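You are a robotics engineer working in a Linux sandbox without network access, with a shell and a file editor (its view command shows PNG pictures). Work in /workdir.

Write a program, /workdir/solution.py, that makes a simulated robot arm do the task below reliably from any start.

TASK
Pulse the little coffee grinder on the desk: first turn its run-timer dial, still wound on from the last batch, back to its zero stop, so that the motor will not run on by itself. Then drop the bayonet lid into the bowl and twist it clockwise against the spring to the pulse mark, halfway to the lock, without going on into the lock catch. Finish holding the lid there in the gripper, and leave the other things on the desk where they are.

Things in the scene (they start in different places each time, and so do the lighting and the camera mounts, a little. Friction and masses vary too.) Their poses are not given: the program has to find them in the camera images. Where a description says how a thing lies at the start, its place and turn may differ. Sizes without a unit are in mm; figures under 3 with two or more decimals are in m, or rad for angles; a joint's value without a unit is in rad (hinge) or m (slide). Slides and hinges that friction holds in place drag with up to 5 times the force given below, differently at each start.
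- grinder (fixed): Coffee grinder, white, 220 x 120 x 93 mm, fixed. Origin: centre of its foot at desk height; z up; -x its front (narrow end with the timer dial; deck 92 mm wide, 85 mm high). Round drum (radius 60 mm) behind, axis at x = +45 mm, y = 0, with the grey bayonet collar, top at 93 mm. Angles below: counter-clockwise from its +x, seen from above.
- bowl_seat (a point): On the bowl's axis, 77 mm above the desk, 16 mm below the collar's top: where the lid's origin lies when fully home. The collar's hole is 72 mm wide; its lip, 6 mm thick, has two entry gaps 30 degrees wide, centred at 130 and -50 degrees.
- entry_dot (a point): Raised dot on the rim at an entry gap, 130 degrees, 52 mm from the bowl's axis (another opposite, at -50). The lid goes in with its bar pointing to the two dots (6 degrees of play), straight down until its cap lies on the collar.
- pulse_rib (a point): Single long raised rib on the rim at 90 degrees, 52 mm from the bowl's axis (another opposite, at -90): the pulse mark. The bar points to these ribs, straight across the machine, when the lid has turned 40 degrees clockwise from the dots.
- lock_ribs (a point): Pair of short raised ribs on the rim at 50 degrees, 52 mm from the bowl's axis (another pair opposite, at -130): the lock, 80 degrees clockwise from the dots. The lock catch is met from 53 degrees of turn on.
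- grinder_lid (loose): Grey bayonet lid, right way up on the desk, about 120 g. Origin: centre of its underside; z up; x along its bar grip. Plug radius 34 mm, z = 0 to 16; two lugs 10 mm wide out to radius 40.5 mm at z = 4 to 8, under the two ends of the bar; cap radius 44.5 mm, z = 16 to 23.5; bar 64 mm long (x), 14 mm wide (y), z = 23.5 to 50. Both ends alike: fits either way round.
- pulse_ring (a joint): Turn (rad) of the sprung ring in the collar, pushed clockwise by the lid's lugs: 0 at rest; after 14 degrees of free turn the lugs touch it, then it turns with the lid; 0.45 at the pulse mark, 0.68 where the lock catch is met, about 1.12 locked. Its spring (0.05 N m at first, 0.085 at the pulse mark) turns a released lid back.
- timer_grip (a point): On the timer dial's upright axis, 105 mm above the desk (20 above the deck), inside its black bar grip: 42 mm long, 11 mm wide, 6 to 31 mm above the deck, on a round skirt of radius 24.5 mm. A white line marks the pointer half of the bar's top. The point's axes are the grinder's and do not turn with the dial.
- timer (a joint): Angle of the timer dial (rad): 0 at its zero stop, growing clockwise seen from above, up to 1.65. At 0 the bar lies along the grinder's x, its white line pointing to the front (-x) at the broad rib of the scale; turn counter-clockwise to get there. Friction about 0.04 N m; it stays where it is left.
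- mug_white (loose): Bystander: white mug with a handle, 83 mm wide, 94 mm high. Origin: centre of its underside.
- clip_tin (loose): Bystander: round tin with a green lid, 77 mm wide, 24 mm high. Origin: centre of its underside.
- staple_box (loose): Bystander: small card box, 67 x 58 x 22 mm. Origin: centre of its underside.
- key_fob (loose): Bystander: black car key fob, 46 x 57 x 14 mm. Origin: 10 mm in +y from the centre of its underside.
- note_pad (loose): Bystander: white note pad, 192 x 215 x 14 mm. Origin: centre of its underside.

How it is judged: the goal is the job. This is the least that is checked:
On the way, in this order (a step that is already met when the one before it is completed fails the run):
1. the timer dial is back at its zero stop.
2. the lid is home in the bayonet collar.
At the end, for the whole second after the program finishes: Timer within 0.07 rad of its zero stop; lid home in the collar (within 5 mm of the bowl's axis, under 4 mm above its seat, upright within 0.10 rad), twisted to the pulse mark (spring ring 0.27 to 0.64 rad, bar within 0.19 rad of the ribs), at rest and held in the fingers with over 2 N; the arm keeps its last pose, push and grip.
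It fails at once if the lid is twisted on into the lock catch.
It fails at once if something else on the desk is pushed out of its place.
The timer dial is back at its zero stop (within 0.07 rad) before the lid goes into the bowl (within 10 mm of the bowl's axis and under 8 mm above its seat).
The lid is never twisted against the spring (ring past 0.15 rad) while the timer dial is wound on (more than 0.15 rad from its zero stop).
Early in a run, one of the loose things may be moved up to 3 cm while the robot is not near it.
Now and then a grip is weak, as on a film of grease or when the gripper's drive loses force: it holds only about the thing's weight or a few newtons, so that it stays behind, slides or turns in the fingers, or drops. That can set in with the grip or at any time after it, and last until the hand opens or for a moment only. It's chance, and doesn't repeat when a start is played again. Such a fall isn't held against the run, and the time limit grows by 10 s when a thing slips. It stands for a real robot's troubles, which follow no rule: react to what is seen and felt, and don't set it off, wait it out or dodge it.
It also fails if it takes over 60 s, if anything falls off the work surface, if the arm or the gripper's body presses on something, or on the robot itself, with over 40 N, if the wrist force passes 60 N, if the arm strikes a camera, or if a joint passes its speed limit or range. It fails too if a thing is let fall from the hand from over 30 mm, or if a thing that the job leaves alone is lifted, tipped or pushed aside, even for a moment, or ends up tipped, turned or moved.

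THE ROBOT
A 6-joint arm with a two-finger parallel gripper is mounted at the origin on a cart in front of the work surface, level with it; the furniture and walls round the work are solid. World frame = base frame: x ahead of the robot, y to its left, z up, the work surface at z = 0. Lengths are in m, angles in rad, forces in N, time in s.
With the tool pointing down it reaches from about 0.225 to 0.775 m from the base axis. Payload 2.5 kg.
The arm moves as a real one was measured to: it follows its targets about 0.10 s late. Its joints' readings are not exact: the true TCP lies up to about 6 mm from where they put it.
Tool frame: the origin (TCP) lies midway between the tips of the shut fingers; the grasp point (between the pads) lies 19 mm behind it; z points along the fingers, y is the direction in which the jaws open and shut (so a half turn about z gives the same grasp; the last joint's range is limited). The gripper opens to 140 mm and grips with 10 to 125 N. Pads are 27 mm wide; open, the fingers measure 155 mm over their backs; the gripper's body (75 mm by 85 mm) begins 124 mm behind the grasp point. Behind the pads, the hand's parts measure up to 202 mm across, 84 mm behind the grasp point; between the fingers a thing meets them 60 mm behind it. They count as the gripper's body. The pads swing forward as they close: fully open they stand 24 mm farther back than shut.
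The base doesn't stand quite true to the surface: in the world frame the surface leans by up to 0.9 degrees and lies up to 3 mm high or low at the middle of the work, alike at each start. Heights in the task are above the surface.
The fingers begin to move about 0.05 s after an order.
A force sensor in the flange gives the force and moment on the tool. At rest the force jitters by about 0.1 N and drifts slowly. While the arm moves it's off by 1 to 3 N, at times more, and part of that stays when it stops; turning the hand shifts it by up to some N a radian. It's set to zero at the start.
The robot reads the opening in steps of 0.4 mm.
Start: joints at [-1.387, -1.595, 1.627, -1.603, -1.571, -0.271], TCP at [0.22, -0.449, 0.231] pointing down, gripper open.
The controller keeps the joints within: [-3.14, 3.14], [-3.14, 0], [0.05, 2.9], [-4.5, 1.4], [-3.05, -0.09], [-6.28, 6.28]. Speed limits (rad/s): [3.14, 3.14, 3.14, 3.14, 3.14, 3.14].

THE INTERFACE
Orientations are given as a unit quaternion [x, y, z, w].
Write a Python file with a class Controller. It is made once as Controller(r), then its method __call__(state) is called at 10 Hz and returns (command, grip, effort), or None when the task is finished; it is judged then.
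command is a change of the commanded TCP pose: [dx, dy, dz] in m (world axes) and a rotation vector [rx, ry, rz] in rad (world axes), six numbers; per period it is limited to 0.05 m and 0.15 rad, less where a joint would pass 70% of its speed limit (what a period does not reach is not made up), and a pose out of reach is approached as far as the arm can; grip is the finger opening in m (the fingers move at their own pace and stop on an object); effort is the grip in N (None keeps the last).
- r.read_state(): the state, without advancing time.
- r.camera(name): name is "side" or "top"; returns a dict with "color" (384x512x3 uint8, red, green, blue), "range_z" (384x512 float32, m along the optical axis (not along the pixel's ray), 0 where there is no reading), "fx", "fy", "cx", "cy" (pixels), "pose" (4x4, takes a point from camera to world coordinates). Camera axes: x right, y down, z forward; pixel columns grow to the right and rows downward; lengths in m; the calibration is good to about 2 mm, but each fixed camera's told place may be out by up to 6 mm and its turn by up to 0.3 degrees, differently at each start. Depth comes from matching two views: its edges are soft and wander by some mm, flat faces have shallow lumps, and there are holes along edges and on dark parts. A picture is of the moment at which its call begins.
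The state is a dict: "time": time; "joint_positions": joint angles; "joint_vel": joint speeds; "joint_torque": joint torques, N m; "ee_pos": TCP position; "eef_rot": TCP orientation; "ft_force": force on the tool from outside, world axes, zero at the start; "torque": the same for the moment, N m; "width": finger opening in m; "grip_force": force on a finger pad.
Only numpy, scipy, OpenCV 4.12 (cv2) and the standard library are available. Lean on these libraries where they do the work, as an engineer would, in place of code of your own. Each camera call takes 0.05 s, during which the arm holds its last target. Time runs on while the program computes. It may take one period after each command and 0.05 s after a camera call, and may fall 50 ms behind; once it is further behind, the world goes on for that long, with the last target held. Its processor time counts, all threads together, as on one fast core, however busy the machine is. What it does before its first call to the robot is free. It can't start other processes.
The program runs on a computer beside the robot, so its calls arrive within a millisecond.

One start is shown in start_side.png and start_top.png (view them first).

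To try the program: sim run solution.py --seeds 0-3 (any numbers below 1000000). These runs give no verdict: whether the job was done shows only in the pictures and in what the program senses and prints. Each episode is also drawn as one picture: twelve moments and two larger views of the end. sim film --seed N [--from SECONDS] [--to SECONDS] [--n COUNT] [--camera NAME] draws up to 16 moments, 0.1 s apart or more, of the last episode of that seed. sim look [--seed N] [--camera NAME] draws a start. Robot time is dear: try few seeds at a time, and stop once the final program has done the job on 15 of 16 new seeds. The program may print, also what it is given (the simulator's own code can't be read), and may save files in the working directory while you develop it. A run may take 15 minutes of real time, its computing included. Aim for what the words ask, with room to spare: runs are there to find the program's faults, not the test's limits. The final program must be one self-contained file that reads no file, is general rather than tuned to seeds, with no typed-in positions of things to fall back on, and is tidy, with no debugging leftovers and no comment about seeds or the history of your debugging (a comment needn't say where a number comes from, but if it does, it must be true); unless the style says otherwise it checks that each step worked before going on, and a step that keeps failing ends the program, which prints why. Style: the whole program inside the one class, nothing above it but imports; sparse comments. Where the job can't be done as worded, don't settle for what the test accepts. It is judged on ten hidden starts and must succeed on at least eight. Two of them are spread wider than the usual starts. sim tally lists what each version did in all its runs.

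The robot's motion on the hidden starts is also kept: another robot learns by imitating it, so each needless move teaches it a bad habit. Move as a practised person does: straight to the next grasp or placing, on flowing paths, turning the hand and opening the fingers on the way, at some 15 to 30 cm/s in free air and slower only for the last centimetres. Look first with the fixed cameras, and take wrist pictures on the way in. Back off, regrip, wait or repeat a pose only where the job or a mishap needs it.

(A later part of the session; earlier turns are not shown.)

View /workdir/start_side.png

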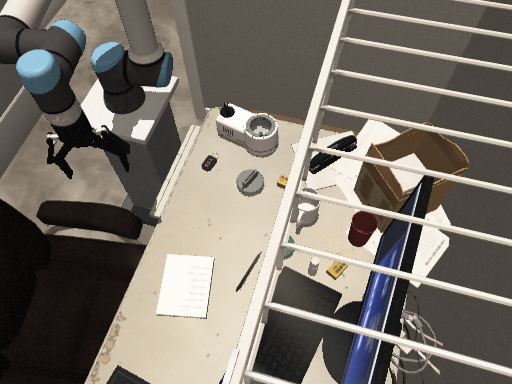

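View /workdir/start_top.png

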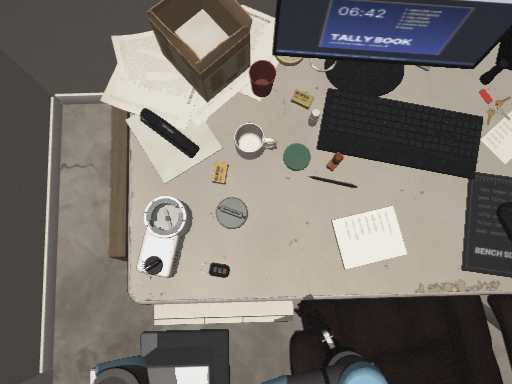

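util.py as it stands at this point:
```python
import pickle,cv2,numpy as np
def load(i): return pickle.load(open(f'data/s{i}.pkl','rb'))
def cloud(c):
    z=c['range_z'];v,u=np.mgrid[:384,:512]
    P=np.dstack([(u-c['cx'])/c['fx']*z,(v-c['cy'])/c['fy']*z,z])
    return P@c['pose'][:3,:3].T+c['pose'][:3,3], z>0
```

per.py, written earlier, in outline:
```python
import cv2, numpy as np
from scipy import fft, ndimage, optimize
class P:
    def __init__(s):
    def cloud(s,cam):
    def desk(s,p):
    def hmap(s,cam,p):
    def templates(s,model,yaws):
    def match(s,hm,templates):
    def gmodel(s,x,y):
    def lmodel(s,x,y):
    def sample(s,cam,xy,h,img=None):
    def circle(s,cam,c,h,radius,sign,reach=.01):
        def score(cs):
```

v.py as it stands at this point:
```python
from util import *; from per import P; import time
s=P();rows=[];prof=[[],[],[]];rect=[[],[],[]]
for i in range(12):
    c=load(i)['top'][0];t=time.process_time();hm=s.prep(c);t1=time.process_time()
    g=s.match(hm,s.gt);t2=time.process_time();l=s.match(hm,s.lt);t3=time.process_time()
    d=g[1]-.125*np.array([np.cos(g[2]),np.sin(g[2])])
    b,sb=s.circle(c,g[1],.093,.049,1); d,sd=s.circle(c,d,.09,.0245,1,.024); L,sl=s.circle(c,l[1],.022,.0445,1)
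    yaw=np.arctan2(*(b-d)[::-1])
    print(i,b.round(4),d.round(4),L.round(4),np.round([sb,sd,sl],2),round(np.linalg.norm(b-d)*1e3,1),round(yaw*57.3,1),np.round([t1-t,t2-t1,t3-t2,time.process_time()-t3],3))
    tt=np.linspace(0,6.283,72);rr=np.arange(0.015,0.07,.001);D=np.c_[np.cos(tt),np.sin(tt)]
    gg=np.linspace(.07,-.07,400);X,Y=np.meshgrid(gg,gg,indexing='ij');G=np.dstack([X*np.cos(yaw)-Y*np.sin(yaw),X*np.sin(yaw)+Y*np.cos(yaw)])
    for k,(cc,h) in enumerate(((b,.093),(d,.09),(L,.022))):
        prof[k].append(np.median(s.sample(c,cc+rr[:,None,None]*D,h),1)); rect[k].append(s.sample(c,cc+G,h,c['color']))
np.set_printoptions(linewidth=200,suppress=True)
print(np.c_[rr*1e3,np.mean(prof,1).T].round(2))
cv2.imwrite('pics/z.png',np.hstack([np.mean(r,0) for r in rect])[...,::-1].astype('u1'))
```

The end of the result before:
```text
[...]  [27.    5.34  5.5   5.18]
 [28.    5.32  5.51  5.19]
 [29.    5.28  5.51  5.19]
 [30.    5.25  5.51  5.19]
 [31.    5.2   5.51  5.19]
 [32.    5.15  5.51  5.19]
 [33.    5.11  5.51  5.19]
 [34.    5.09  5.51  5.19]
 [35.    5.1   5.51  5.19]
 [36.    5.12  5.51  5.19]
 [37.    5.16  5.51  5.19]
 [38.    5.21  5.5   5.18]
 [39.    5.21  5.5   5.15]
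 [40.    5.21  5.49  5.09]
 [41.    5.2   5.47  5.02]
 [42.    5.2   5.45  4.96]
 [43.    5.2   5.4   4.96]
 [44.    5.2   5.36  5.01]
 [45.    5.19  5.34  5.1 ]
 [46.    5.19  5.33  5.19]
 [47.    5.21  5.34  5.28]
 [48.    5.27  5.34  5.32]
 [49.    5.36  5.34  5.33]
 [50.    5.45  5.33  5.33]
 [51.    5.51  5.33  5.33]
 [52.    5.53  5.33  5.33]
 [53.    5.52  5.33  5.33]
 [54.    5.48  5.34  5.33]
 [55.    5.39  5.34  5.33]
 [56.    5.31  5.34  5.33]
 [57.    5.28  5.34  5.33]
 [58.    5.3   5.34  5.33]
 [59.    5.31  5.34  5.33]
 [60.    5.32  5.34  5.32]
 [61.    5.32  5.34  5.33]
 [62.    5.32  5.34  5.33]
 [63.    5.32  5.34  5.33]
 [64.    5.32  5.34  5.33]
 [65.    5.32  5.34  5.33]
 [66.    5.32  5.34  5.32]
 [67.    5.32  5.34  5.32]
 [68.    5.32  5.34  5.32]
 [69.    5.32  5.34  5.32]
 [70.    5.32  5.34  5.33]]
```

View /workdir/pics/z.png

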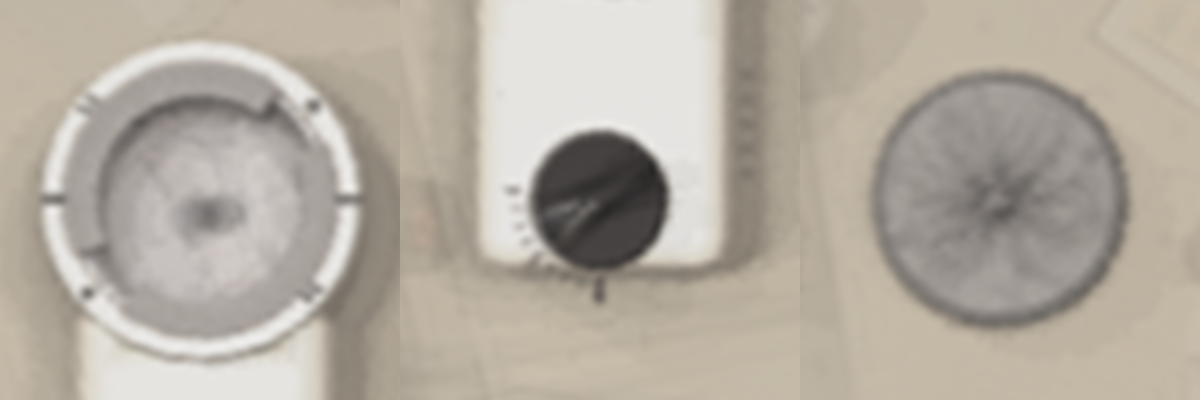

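```bash
cd /workdir; cat >> per.py <<'E'
    def ring(s,cam,c,h,profile,reach):
        t=np.linspace(0,2*np.pi,72,endpoint=False); D=np.c_[np.cos(t),np.sin(t)]
        for step,n in ((.002,int(reach/.002)),(.0004,4)):
            g=np.arange(-n,n+1)*step; cs=c+np.stack(np.meshgrid(g,g),-1).reshape(-1,2)
            sc=np.mean([np.tanh((s.sample(cam,cs[:,None]+a*D,h)-s.sample(cam,cs[:,None]+b*D,h))/.25).mean(1) for a,b in profile],0)
            c=cs[sc.argmax()]
        return c,sc.max()
    def strips(s,cam,c,h,angles,along,across):
        u=np.c_[np.cos(angles),np.sin(angles)][:,None,None]; v=u[...,::-1]*[-1,1]
        xy=c+u*along[:,None]+v*across[:,None,None]
        return s.sample(cam,xy.reshape(-1,len(along),2),h).mean(1).reshape(len(angles),-1)
E
cat > v.py <<'E'
from util import *; from per import P; import time
s=P();rows=[]
for i in range(12):
  row=[]
  for n in('top','side'):
    c=load(i)[n][0];hm=s.prep(c)
    if n=='top':
        g=s.match(hm,s.gt)
        d=g[1]-.129*np.array([np.cos(g[2]),np.sin(g[2])])
        b,sb=s.ring(c,g[1],.093,[(.0515,.0475),(.0525,.0565)],.014)
        d,sd=s.ring(c,d,.09,[(.026,.0225)],.024);yaw=np.arctan2(*(b-d)[::-1])
    else:
        b2,sb=s.ring(c,b,.093,[(.0515,.0475),(.0525,.0565)],.024)
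        d2,sd=s.ring(c,d,.09,[(.026,.0225)],.024)
        print('    side-top bowl',((b2-b)*1e3).round(1),'dial',((d2-d)*1e3).round(1));d=d2
    l=s.match(hm,s.lt)
    L,sl=s.ring(c,l[1],.023,[(.0465,.043),(.039,.0425)],.014)
    A=l[2]+np.radians(np.arange(-30,31,1.));pr=s.strips(c,L,.05,A,np.linspace(-.024,.024,17),np.arange(-.012,.0121,.001))
    la=A[(np.diff(pr,axis=1)**2).sum(1).argmax()]
    T=np.arange(-.2,1.9,.02);pr=s.strips(c,d,.116,yaw+np.pi-T,np.linspace(.006,.018,9),np.array([-.0035,0,.0035]))
    sc=pr[:,1]-np.maximum(pr[:,0],pr[:,2]);ta=T[sc.argmax()]
    if n=='side':print('    lid',((L-L0)*1e3).round(1),end='')
    L0=L
    print(i,n,np.round([sb,sd,sl,l[0]*1e3],2),round(np.linalg.norm(b-d)*1e3,1),round(yaw*57.3,1),'lid',round(la*57.3)%180,'timer',round(ta,2),round(sc.max(),2))
    gg=np.linspace(.06,-.06,240);X,Y=np.meshgrid(gg,gg,indexing='ij')
    R=lambda a:np.dstack([X*np.cos(a)-Y*np.sin(a),X*np.sin(a)+Y*np.cos(a)])
    ims=[s.sample(c,d+R(yaw-ta)*.6,.116,c['color']),s.sample(c,L+R(la),.05,c['color'])]
    for m in ims: m[::4,120]=(255,0,0); m[120,::4]=(255,0,0)
    row+=ims
  rows.append(np.hstack(row))
cv2.imwrite('pics/z.png',np.hstack([np.vstack(rows[:6]),np.vstack(rows[6:])])[...,::-1])
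E
python3 v.py
```

View /workdir/pics/z.png

```text
0 top [0.71 0.99 0.63 3.94] 130.0 -16.9 lid 66 timer 1.34 0.96
    side-top bowl [-5.6 -1.6] dial [-4.4 -1.6]
    lid [-3.6 -3.2]0 side [0.65 0.97 0.46 4.65] 133.8 -16.9 lid 66 timer 1.22 0.94
1 top [0.75 0.99 0.53 4.34] 130.3 15.4 lid 169 timer 0.64 1.01
    side-top bowl [  6.  -10.8] dial [  5.6 -11.6]
    lid [ 10.  -15.6]1 side [0.45 0.98 0.46 4.56] 128.6 15.4 lid 167 timer 0.1 0.09
2 top [0.67 0.97 0.44 3.85] 129.7 -14.1 lid 26 timer 1.14 0.95
    side-top bowl [-2.   8.4] dial [-2.  6.]
    lid [0.4 7.6]2 side [0.48 0.82 0.24 7.97] 133.3 -14.1 lid 26 timer 1.12 1.08
3 top [0.66 0.98 0.76 4.82] 129.2 3.0 lid 140 timer 0.76 0.95
    side-top bowl [4.4 3.6] dial [4.8 1.2]
    lid [ 7.2 -0.4]3 side [0.56 0.96 0.36 4.82] 124.3 3.0 lid 140 timer 0.86 0.66
4 top [0.62 0.97 0.69 5.85] 129.0 -14.2 lid 130 timer 1.12 1.0
    side-top bowl [ 2.8 -4.4] dial [ 2.4 -4. ]
    lid [ 6.4 -8.4]4 side [0.57 0.97 0.51 8.99] 125.7 -14.2 lid 131 timer 1.08 0.67
5 top [0.55 0.95 0.73 3.83] 129.0 -7.7 lid 2 timer 1.3 0.71
    side-top bowl [-2.4  1.2] dial [-3.6 -0.8]
    lid [-3.2 -2.8]5 side [ 0.26  0.96  0.3  10.64] 132.5 -7.7 lid 2 timer 1.32 0.83
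6 top [0.58 0.98 0.61 4.24] 129.8 -4.2 lid 71 timer 0.82 0.64
    side-top bowl [8.  5.6] dial [6.8 6.8]
    lid [7.6 2.4]6 side [0.57 0.97 0.52 4.3 ] 123.7 -4.2 lid 71 timer 0.86 0.39
7 top [0.69 0.99 0.71 3.99] 130.3 -9.2 lid 62 timer 1.02 0.99
    side-top bowl [-3.6 -1.2] dial [-2.  0.]
    lid [-2.  -5.6]7 side [0.57 0.98 0.39 4.59] 132.3 -9.2 lid 62 timer 1.0 0.71
8 top [0.5  0.97 0.77 3.93] 128.9 9.8 lid 124 timer 1.02 1.05
    side-top bowl [15.6 -8. ] dial [ 1.2 -4.8]
    lid [ 4.  -8.8]8 side [0.19 0.94 0.39 4.12] 128.7 9.8 lid 124 timer 1.06 0.33
9 top [0.54 0.98 0.63 3.96] 129.6 9.4 lid 124 timer 1.0 1.14
    side-top bowl [-10.    0.8] dial [-10.   -1.2]
    lid [-10.  -2.]9 side [0.51 0.97 0.44 4.09] 139.6 9.4 lid 124 timer 1.0 0.66
10 top [0.65 0.96 0.59 4.03] 129.6 -12.3 lid 22 timer 1.34 0.46
    side-top bowl [-4.4  8.4] dial [-4.8  8. ]
    lid [4. 0.]10 side [0.44 0.9  0.28 4.78] 136.2 -12.3 lid 21 timer 1.34 0.47
11 top [0.73 1.   0.49 3.57] 129.8 -11.9 lid 86 timer 0.7 1.15
    side-top bowl [10.4 -2.4] dial [ 9.6 -2.8]
    lid [11.2 -4.4]11 side [0.65 0.94 0.39 4.67] 119.9 -11.9 lid 87 timer 0.78 0.56
```

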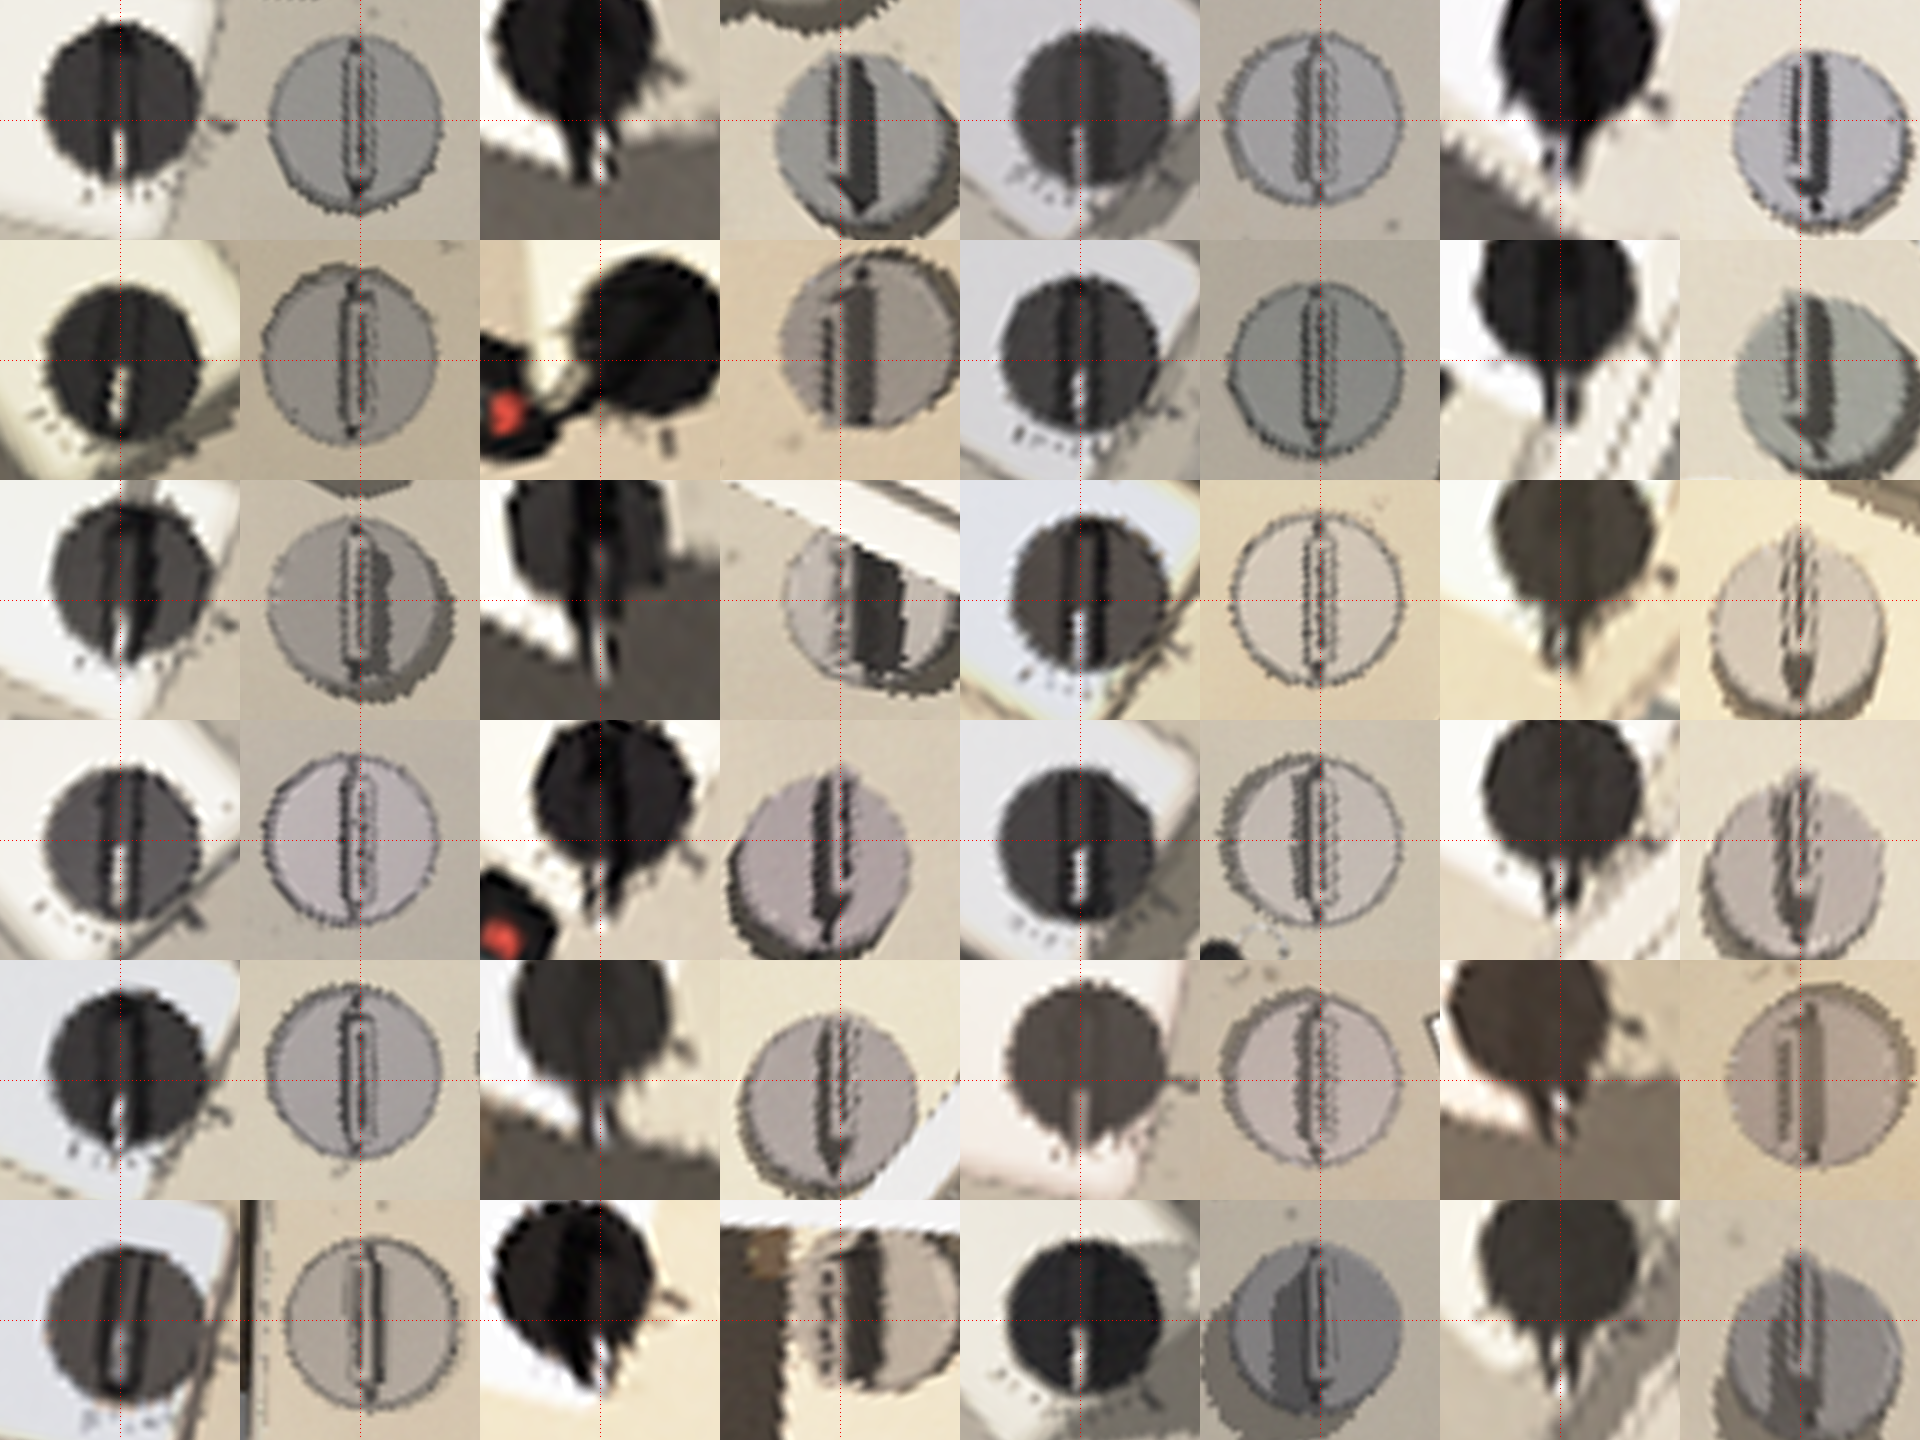

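```bash
cd /workdir; cp per.py exp.py; cat >> exp.py <<'E'
from scipy.spatial.transform import Rotation as Rot
class Controller(P):
    def __init__(s,r):
        P.__init__(s); s.r=r; s.job=s.run(); s.moves=[]; s.grip=.14; s.eff=20; s.tag=''
    def __call__(s,st):
        s.st=st
        if not hasattr(s,'cmd'):
            s.R=Rot.from_quat(st['eef_rot']); x=s.R.apply([1,0,0]); s.cmd=np.r_[st['ee_pos'],np.arctan2(x[1],x[0])]; s.sent=s.cmd.copy(); s.f0=np.zeros(6)
        try: next(s.job)
        except StopIteration: return None
        for m in s.moves:
            a,b=np.clip(np.array([m[0],m[0]+.1])/m[1],0,1); s.cmd=s.cmd+m[2]*((3-2*b)*b*b-(3-2*a)*a*a); m[0]+=.1
        s.moves=[m for m in s.moves if m[0]<m[1]-1e-9]
        R=s.lean*Rot.from_euler('xz',[np.pi,s.cmd[3]])
        out=np.r_[(s.cmd-s.sent)[:3],(R*s.R.inv()).as_rotvec()]; s.R=R; s.sent=s.cmd.copy()
        if s.tag:
            Rm=Rot.from_quat(st['eef_rot']); x=Rm.apply([1,0,0]); yaw=np.arctan2(x[1],x[0]); w=s.wr(); Z=Rot.from_euler('z',-yaw)
            print('%.1f %s'%(st['time'],s.tag),'cmd',((s.cmd[:3]-s.ref)*1e3).round(1),'%.3f'%s.cmd[3],'p',((st['ee_pos']-s.ref)*1e3).round(1),'%.3f'%yaw,'F',Z.apply(w[:3]).round(1),'T',Z.apply(w[3:]).round(3),'w %.1f g %.1f'%(st['width']*1e3,st['grip_force']))
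        return out,s.grip,s.eff
    def wr(s): return np.r_[s.st['ft_force'],s.st['torque']]-s.f0
    def zero(s): s.f0=np.r_[s.st['ft_force'],s.st['torque']]
    def add(s,d,T,delay=0): s.moves.append([-delay,T,np.array(d,float)])
    def wait(s,n=0):
        while s.moves: yield
        for _ in range(n): yield
    def run(s):
        np.set_printoptions(suppress=True)
        c=s.r.camera('top');hm=s.prep(c);g=s.match(hm,s.gt)
        d=g[1]-.129*np.array([np.cos(g[2]),np.sin(g[2])])
        b,sb=s.ring(c,g[1],.093,[(.0515,.0475),(.0525,.0565)],.014)
        d,sd=s.ring(c,d,.09,[(.026,.0225)],.024);yaw=np.arctan2(*(b-d)[::-1])
        T=np.arange(-.2,1.9,.02);pr=s.strips(c,d,.116,yaw+np.pi-T,np.linspace(.006,.018,9),np.array([-.0035,0,.0035]))
        ta=T[(pr[:,1]-np.maximum(pr[:,0],pr[:,2])).argmax()]
        c2=s.r.camera('side');s.prep(c2);d2,_=s.ring(c2,d,.09,[(.026,.0225)],.024)
        desk=(c['desk']+c2['desk'])/2; s.lean=Rot.from_rotvec([desk[1],-desk[0],0])
        dm=(d+d2)/2; s.ref=np.r_[dm,desk@np.r_[dm,1]]
        print('yaw',yaw,'timer',ta,'top-mean',(d-dm)*1e3,s.ref)
        goal=np.r_[s.ref+[0,0,.1],yaw-ta]; D=goal-s.cmd; s.grip=.05
        s.add(D*[1,1,0,1],1.5); s.add([0,0,D[2]+.025,0],1.2,.4); s.add([0,0,-.025,0],.7,1.3)
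        for _ in range(10): yield
        s.tag='app'
        yield from s.wait(2); s.zero(); s.tag='close'; s.grip=0
        for _ in range(8): yield
        s.tag='centre'
        def adm(g):
            f=s.wr()[:2]; s.cmd[:2]+=np.clip(f*g,-.001,.001)
        for _ in range(12): adm(.00004); yield
        s.eff=30; s.tag='turn'; s.add([0,0,0,ta+.03],2.)
        while s.moves and abs(s.wr()[5])<.6: adm(.00004); yield
        s.moves=[]; s.tag='end'
        for _ in range(8): adm(.00004); yield
        s.grip=.05; s.tag='open'
        for _ in range(5): yield
        s.add([0,0,-.02,0],2.5); s.tag='touch'; s.grip=.03
        while s.moves and s.wr()[2]<6: yield
        s.moves=[]
        for _ in range(4): yield
E
sim run exp.py --seeds 11
```

```text
seed 11: ran (11.2 s, 0.1 s of it while the program computed)
  peaks (forces smoothed over 0.04 s; joint_speed as a share of its limit): {'wrist_N': 24.36, 'joint_speed': 0.17}
  printed:
    yaw -0.20791308359913538 timer 0.6999999999999995 top-mean [-5.2  1.4] [ 0.3829598  -0.25539939  0.00268156]
    1.2 app cmd [-28.6 -34.  163.9] -0.944 p [-55.7 -66.7 188.1] -0.979 F [0.8 0.5 0.4] T [-0.013 -0.012  0.001] w 49.9 g 0.0
    1.3 app cmd [-17.  -20.2 151.8] -0.930 p [-40.8 -48.9 175.4] -0.960 F [-0.2 -0.1  1. ] T [ 0.014  0.005 -0.004] w 49.9 g 0.0
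    1.4 app cmd [ -7.9  -9.4 141.2] -0.918 p [-27.5 -33.  162.7] -0.943 F [ 1.8 -0.1 -0.6] T [0.023 0.02  0.009] w 49.9 g 0.0
    1.5 app cmd [ -2.1  -2.5 131.3] -0.911 p [-16.3 -19.5 150.9] -0.929 F [1.3 1.  0.2] T [ 0.043  0.008 -0.005] w 49.9 g 0.0
    1.6 app cmd [  0.    0.  122.1] -0.908 p [ -7.7  -9.3 140.2] -0.918 F [-0.2 -0.3  0.6] T [ 0.042  0.005 -0.004] w 49.9 g 0.0
    1.7 app cmd [  0.    0.  115.2] -0.908 p [ -2.4  -2.9 130.4] -0.911 F [ 0.1 -0.2 -0. ] T [ 0.051  0.004 -0.005] w 49.9 g 0.0
    1.8 app cmd [  0.    0.  109.8] -0.908 p [ -0.4  -0.4 121.6] -0.908 F [0.7 0.2 0.5] T [ 0.027  0.007 -0.005] w 49.9 g 0.0
    1.9 app cmd [  0.   0. 105.] -0.908 p [ -0.1   0.  114.8] -0.908 F [0.6 0.3 0.1] T [-0.023 -0.011  0.014] w 49.9 g 0.0
    2.0 app cmd [  0.    0.  101.4] -0.908 p [ -0.    0.  109.4] -0.908 F [0.6 0.1 0.7] T [-0.014 -0.01   0.   ] w 49.9 g 0.0
    2.1 app cmd [  0.   0. 100.] -0.908 p [ -0.    0.  104.7] -0.908 F [0.4 0.5 1.3] T [-0.025  0.001  0.003] w 49.9 g 0.0
    2.2 app cmd [  0.   0. 100.] -0.908 p [ -0.1   0.  101.5] -0.908 F [ 0.6  0.3 -0. ] T [-0.029 -0.002  0.008] w 49.9 g 0.0
    2.3 app cmd [  0.   0. 100.] -0.908 p [ -0.1   0.1 100.2] -0.908 F [ 0.9 -0.1  0.7] T [-0.033  0.001  0.   ] w 49.9 g 0.0
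    2.4 close cmd [  0.   0. 100.] -0.908 p [ -0.   0. 100.] -0.908 F [0. 0. 0.] T [0. 0. 0.] w 49.9 g 0.0
    2.5 close cmd [  0.   0. 100.] -0.908 p [ -0.   0. 100.] -0.908 F [0.  0.1 0. ] T [ 0.017 -0.     0.004] w 40.1 g 0.0
    2.6 close cmd [  0.   0. 100.] -0.908 p [  0.5   0.3 100.1] -0.908 F [-1.9 24.4  9.1] T [ 8.19   0.593 -0.1  ] w 15.5 g 11.6
    2.7 close cmd [  0.   0. 100.] -0.908 p [  2.4   1.8 100.3] -0.906 F [ 0.3 24.3  3. ] T [ 8.172 -0.173 -0.103] w 9.4 g 23.1
    2.8 close cmd [  0.   0. 100.] -0.908 p [  2.4   1.8 100.3] -0.906 F [ 0.5 23.9  2.6] T [ 8.07  -0.211 -0.12 ] w 9.4 g 23.1
    2.9 close cmd [  0.   0. 100.] -0.908 p [  2.5   1.8 100.3] -0.906 F [ 0.3 23.9  2.8] T [ 8.063 -0.217 -0.102] w 9.4 g 23.1
    3.0 close cmd [  0.   0. 100.] -0.908 p [  2.4   1.8 100.3] -0.906 F [ 0.3 24.   2.8] T [ 8.06  -0.211 -0.114] w 9.4 g 23.1
    3.1 close cmd [  0.   0. 100.] -0.908 p [  2.5   1.8 100.3] -0.906 F [ 0.4 24.   2.5] T [ 8.066 -0.192 -0.111] w 9.4 g 23.1
    3.2 centre cmd [  0.8   0.6 100. ] -0.908 p [  2.5   1.8 100.3] -0.906 F [ 0.4 24.1  2.7] T [ 8.047 -0.215 -0.126] w 9.4 g 23.1
    3.3 centre cmd [  1.5   1.1 100. ] -0.908 p [  2.5   1.9 100.3] -0.906 F [ 0.1 21.6  2.8] T [ 7.312 -0.136 -0.102] w 9.4 g 23.1
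    3.4 centre cmd [  2.    1.5 100. ] -0.908 p [  2.8   2.1 100.3] -0.907 F [-0.3 17.1  3.4] T [ 5.698  0.055 -0.085] w 9.4 g 23.2
    3.5 centre cmd [  2.4   1.9 100. ] -0.908 p [  2.9   2.2 100.3] -0.907 F [-1.1 13.   4.3] T [ 4.184  0.273 -0.084] w 9.4 g 23.2
    3.6 centre cmd [  2.6   2.2 100. ] -0.908 p [  3.1   2.3 100.3] -0.907 F [-1.1  9.3  4.6] T [ 3.005  0.352 -0.067] w 9.4 g 23.2
    3.7 centre cmd [  2.8   2.4 100. ] -0.908 p [  3.2   2.4 100.3] -0.907 F [-1.3  6.6  4.7] T [ 2.116  0.349 -0.06 ] w 9.4 g 23.3
    3.8 centre cmd [  2.9   2.5 100. ] -0.908 p [  3.3   2.5 100.3] -0.907 F [-0.9  5.   4.4] T [ 1.483  0.311 -0.051] w 9.4 g 23.3
    3.9 centre cmd [  3.    2.6 100. ] -0.908 p [  3.3   2.5 100.3] -0.908 F [-0.9  3.8  4.3] T [ 1.024  0.242 -0.056] w 9.4 g 23.3
    4.0 centre cmd [  3.1   2.7 100. ] -0.908 p [  3.3   2.6 100.3] -0.908 F [-0.4  2.7  4.5] T [ 0.695  0.191 -0.041] w 9.4 g 23.4
    4.1 centre cmd [  3.2   2.8 100. ] -0.908 p [  3.4   2.6 100.3] -0.908 F [-0.4  1.9  4.3] T [ 0.442  0.151 -0.047] w 9.4 g 23.4
    4.2 centre cmd [  3.2   2.8 100. ] -0.908 p [  3.4   2.6 100.3] -0.908 F [-0.6  1.5  4.2] T [ 0.271  0.109 -0.051] w 9.4 g 23.4
    4.3 centre cmd [  3.2   2.9 100. ] -0.908 p [  3.4   2.6 100.3] -0.908 F [-0.5  1.   4.2] T [ 0.143  0.067 -0.029] w 9.4 g 23.4
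    4.4 turn cmd [  3.2   2.9 100. ] -0.903 p [  3.4   2.6 100.3] -0.908 F [-0.2  0.8  4.3] T [ 0.044  0.038 -0.036] w 9.4 g 23.4
    4.5 turn cmd [  3.2   2.9 100. ] -0.887 p [  3.4   2.6 100.4] -0.906 F [-0.4  0.5  5. ] T [-0.021  0.134 -0.065] w 9.1 g 32.7
    4.6 turn cmd [  3.2   3.  100. ] -0.864 p [  3.4   2.7 100.4] -0.899 F [-0.7  0.7  4.9] T [-0.002  0.101 -0.062] w 9.1 g 32.6
    4.7 turn cmd [  3.3   3.  100. ] -0.832 p [  3.5   2.7 100.4] -0.883 F [-0.   0.9  4.4] T [ 0.078 -0.005 -0.055] w 9.1 g 32.6
    4.8 turn cmd [  3.3   3.  100. ] -0.794 p [  3.5   2.7 100.4] -0.859 F [-0.1  1.6  4.6] T [ 0.186 -0.077 -0.06 ] w 9.1 g 32.6
    4.9 turn cmd [  3.4   3.1 100. ] -0.750 p [  3.6   2.8 100.4] -0.826 F [-0.1  1.8  4.1] T [ 0.343 -0.156 -0.062] w 9.1 g 32.6
    5.0 turn cmd [  3.4   3.1 100. ] -0.702 p [  3.7   2.9 100.4] -0.788 F [1.2 1.6 4.2] T [ 0.506 -0.199 -0.064] w 9.1 g 32.5
    5.1 turn cmd [  3.5   3.2 100. ] -0.651 p [  3.8   3.  100.4] -0.744 F [0.3 2.2 4.5] T [ 0.681 -0.222 -0.06 ] w 9.1 g 32.6
    5.2 turn cmd [  3.6   3.2 100. ] -0.597 p [  3.9   3.  100.4] -0.696 F [0.7 3.6 4.5] T [ 0.852 -0.203 -0.067] w 9.1 g 32.6
    5.3 turn cmd [  3.7   3.4 100. ] -0.543 p [  4.    3.2 100.4] -0.644 F [0.6 3.7 4.7] T [ 1.012 -0.227 -0.063] w 9.1 g 32.6
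    5.4 turn cmd [  3.9   3.5 100. ] -0.488 p [  4.1   3.3 100.4] -0.591 F [1.1 4.4 5.3] T [ 1.086 -0.221 -0.083] w 9.1 g 32.6
    5.5 turn cmd [  4.    3.6 100. ] -0.435 p [  4.3   3.4 100.4] -0.537 F [1.1 4.7 5. ] T [ 1.156 -0.201 -0.068] w 9.1 g 32.6
    5.6 turn cmd [  4.1   3.7 100. ] -0.384 p [  4.4   3.6 100.4] -0.482 F [0.9 4.3 5.6] T [ 1.194 -0.142 -0.059] w 9.1 g 32.7
    5.7 turn cmd [  4.2   3.9 100. ] -0.336 p [  4.5   3.7 100.4] -0.429 F [0.9 3.8 5.5] T [ 1.226 -0.099 -0.061] w 9.1 g 32.7
    5.8 turn cmd [  4.3   4.  100. ] -0.292 p [  4.6   3.9 100.4] -0.379 F [1.2 4.3 5.9] T [ 1.279 -0.045 -0.07 ] w 9.1 g 32.7
    5.9 turn cmd [  4.4   4.2 100. ] -0.254 p [  4.7   4.  100.4] -0.331 F [1.1 5.1 6.6] T [ 1.309 -0.027 -0.065] w 9.1 g 32.8
    6.0 turn cmd [  4.5   4.4 100. ] -0.222 p [  4.8   4.2 100.4] -0.289 F [0.8 5.  6.4] T [ 1.268  0.049 -0.052] w 9.1 g 32.8
    6.1 turn cmd [  4.6   4.5 100. ] -0.198 p [  4.8   4.3 100.4] -0.251 F [0.3 4.2 6.7] T [ 1.151  0.082 -0.074] w 9.1 g 32.8
    6.2 turn cmd [  4.6   4.7 100. ] -0.183 p [  4.9   4.5 100.4] -0.221 F [0.5 4.2 6.6] T [ 1.007  0.083 -0.056] w 9.1 g 32.8
    6.3 turn cmd [  4.7   4.8 100. ] -0.178 p [  4.9   4.6 100.4] -0.198 F [0.9 3.5 6. ] T [ 0.818  0.076 -0.055] w 9.1 g 32.8
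    6.4 end cmd [  4.8   4.9 100. ] -0.178 p [  4.9   4.6 100.4] -0.185 F [1.1 2.8 5.6] T [ 0.571  0.066 -0.206] w 9.1 g 32.7
    6.5 end cmd [  4.8   5.  100. ] -0.178 p [  5.    4.7 100.4] -0.179 F [0.7 2.4 5.3] T [ 0.366  0.065 -0.318] w 9.1 g 32.8
    6.6 end cmd [  4.8   5.1 100. ] -0.178 p [  5.    4.7 100.4] -0.178 F [0.6 1.9 5.2] T [ 0.158  0.126 -0.348] w 9.1 g 32.8
    6.7 end cmd [  4.9   5.1 100. ] -0.178 p [  5.    4.7 100.4] -0.178 F [0.5 1.5 5. ] T [-0.001  0.156 -0.351] w 9.1 g 32.8
    6.8 end cmd [  4.9   5.2 100. ] -0.178 p [  5.    4.8 100.4] -0.178 F [0.5 0.9 4.7] T [-0.144  0.193 -0.345] w 9.1 g 32.8
    6.9 end cmd [  4.9   5.2 100. ] -0.178 p [  5.    4.8 100.4] -0.178 F [0.3 0.6 4.8] T [-0.231  0.227 -0.335] w 9.1 g 32.7
    7.0 end cmd [  4.9   5.2 100. ] -0.178 p [  5.    4.8 100.4] -0.178 F [0.5 0.8 4.7] T [-0.281  0.261 -0.336] w 9.1 g 32.7
    7.1 end cmd [  4.9   5.2 100. ] -0.178 p [  5.    4.8 100.4] -0.178 F [0.  0.3 4.7] T [-0.341  0.301 -0.332] w 9.1 g 32.7
    7.2 open cmd [  4.9   5.2 100. ] -0.178 p [  5.    4.8 100.4] -0.178 F [0.1 0.4 4.7] T [-0.389  0.3   -0.329] w 9.1 g 32.7
    7.3 open cmd [  4.9   5.2 100. ] -0.178 p [  4.9   5.1 100.1] -0.178 F [ 1.1  1.  -0.5] T [0.024 0.012 0.001] w 18.9 g 0.0
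    7.4 open cmd [  4.9   5.2 100. ] -0.178 p [  4.9   5.2 100. ] -0.178 F [ 1.2  1.3 -0.2] T [ 0.019  0.006 -0.003] w 43.8 g 0.0
    7.5 open cmd [  4.9   5.2 100. ] -0.178 p [  4.9   5.2 100. ] -0.178 F [ 1.6  1.1 -0.2] T [ 0.014  0.006 -0.003] w 49.9 g 0.0
    7.6 open cmd [  4.9   5.2 100. ] -0.178 p [  4.9   5.2 100. ] -0.178 F [ 1.3  1.  -0.1] T [ 0.011  0.01  -0.008] w 49.9 g 0.0
    7.7 touch cmd [ 4.9  5.2 99.9] -0.178 p [  4.9   5.2 100. ] -0.178 F [ 1.4  1.  -0.2] T [0.012 0.005 0.004] w 49.9 g 0.0
    7.8 touch cmd [ 4.9  5.2 99.6] -0.178 p [  4.9   5.2 100. ] -0.178 F [ 1.3  1.1 -0.4] T [ 0.016 -0.004  0.008] w 40.1 g 0.0
    7.9 touch cmd [ 4.9  5.2 99.2] -0.178 p [ 4.9  5.2 99.8] -0.178 F [ 1.2  1.1 -0.4] T [0.016 0.012 0.002] w 29.9 g 0.0
    8.0 touch cmd [ 4.9  5.2 98.6] -0.178 p [ 4.9  5.2 99.6] -0.178 F [1.2 1.  0. ] T [ 0.007  0.012 -0.014] w 29.9 g 0.0
    8.1 touch cmd [ 4.9  5.2 97.9] -0.178 p [ 4.9  5.2 99.1] -0.178 F [1.5 1.2 0. ] T [ 0.013  0.008 -0.001] w 29.9 g 0.0
    8.2 touch cmd [ 4.9  5.2 97.1] -0.178 p [ 4.9  5.2 98.5] -0.178 F [ 1.8  1.2 -0.3] T [ 0.022 -0.001  0.003] w 29.9 g 0.0
    8.3 touch cmd [ 4.9  5.2 96.2] -0.178 p [ 4.9  5.2 97.8] -0.178 F [ 1.5  0.9 -0. ] T [ 0.015  0.006 -0.015] w 29.9 g 0.0
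    8.4 touch cmd [ 4.9  5.2 95.2] -0.178 p [ 4.9  5.2 97. ] -0.178 F [ 1.4  1.  -0.3] T [ 0.022 -0.005 -0.002] w 29.9 g 0.0
    8.5 touch cmd [ 4.9  5.2 94.1] -0.178 p [ 4.9  5.2 96. ] -0.178 F [ 1.6  1.3 -0.4] T [ 0.012 -0.011 -0.007] w 29.9 g 0.0
    8.6 touch cmd [ 4.9  5.2 93. ] -0.178 p [ 4.9  5.2 95. ] -0.178 F [ 1.3  1.1 -0.4] T [0.013 0.011 0.004] w 29.9 g 0.0
    8.7 touch cmd [ 4.9  5.2 91.8] -0.178 p [ 4.9  5.2 93.9] -0.178 F [ 1.4  1.4 -0.1] T [ 0.012 -0.005 -0.006] w 29.9 g 0.0
    8.8 touch cmd [ 4.9  5.2 90.6] -0.178 p [ 4.9  5.2 92.8] -0.178 F [1.3 1.3 0.1] T [ 0.009 -0.012  0.01 ] w 29.9 g 0.0
    8.9 touch cmd [ 4.9  5.2 89.4] -0.178 p [ 4.9  5.2 91.6] -0.178 F [ 1.5  1.3 -0.1] T [ 0.016  0.001 -0.005] w 29.9 g 0.0
    9.0 touch cmd [ 4.9  5.2 88.2] -0.178 p [ 4.9  5.2 90.5] -0.178 F [ 1.7  1.2 -0. ] T [0.031 0.005 0.002] w 29.9 g 0.0
    9.1 touch cmd [ 4.9  5.2 87. ] -0.178 p [ 4.9  5.2 89.3] -0.178 F [ 1.5  0.8 -0.1] T [ 0.016 -0.002 -0.008] w 29.9 g 0.0
    9.2 touch cmd [ 4.9  5.2 85.9] -0.178 p [ 4.9  5.2 88.1] -0.178 F [1.7 1.  0.2] T [-0.001 -0.001 -0.002] w 29.9 g 0.0
    9.3 touch cmd [ 4.9  5.2 84.8] -0.178 p [ 4.9  5.2 86.9] -0.178 F [1.5 1.5 0.1] T [ 0.029 -0.01  -0.008] w 29.9 g 0.0
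    9.4 touch cmd [ 4.9  5.2 83.8] -0.178 p [ 4.9  5.2 85.8] -0.178 F [1.5 1.8 0. ] T [ 0.021 -0.015 -0.009] w 29.9 g 0.0
    9.5 touch cmd [ 4.9  5.2 83.8] -0.178 p [ 5.   5.2 84.9] -0.178 F [-1.3  3.4 10.4] T [0.943 1.035 0.036] w 29.9 g 5.3
    9.6 touch cmd [ 4.9  5.2 83.8] -0.178 p [ 5.   5.1 84.7] -0.178 F [-5.6  6.4 20.6] T [1.966 2.48  0.061] w 29.9 g 10.3
    9.7 touch cmd [ 4.9  5.2 83.8] -0.178 p [ 5.1  5.1 84.7] -0.178 F [-5.8  6.1 20.6] T [2.001 2.553 0.058] w 29.9 g 10.3
    9.8 touch cmd [ 4.9  5.2 83.8] -0.178 p [ 5.   5.1 84.7] -0.178 F [-5.9  6.4 20.6] T [1.999 2.535 0.067] w 29.9 g 10.2
seed 11 drawn, picture: /workdir/pics/film_13_11.png
1 run
```

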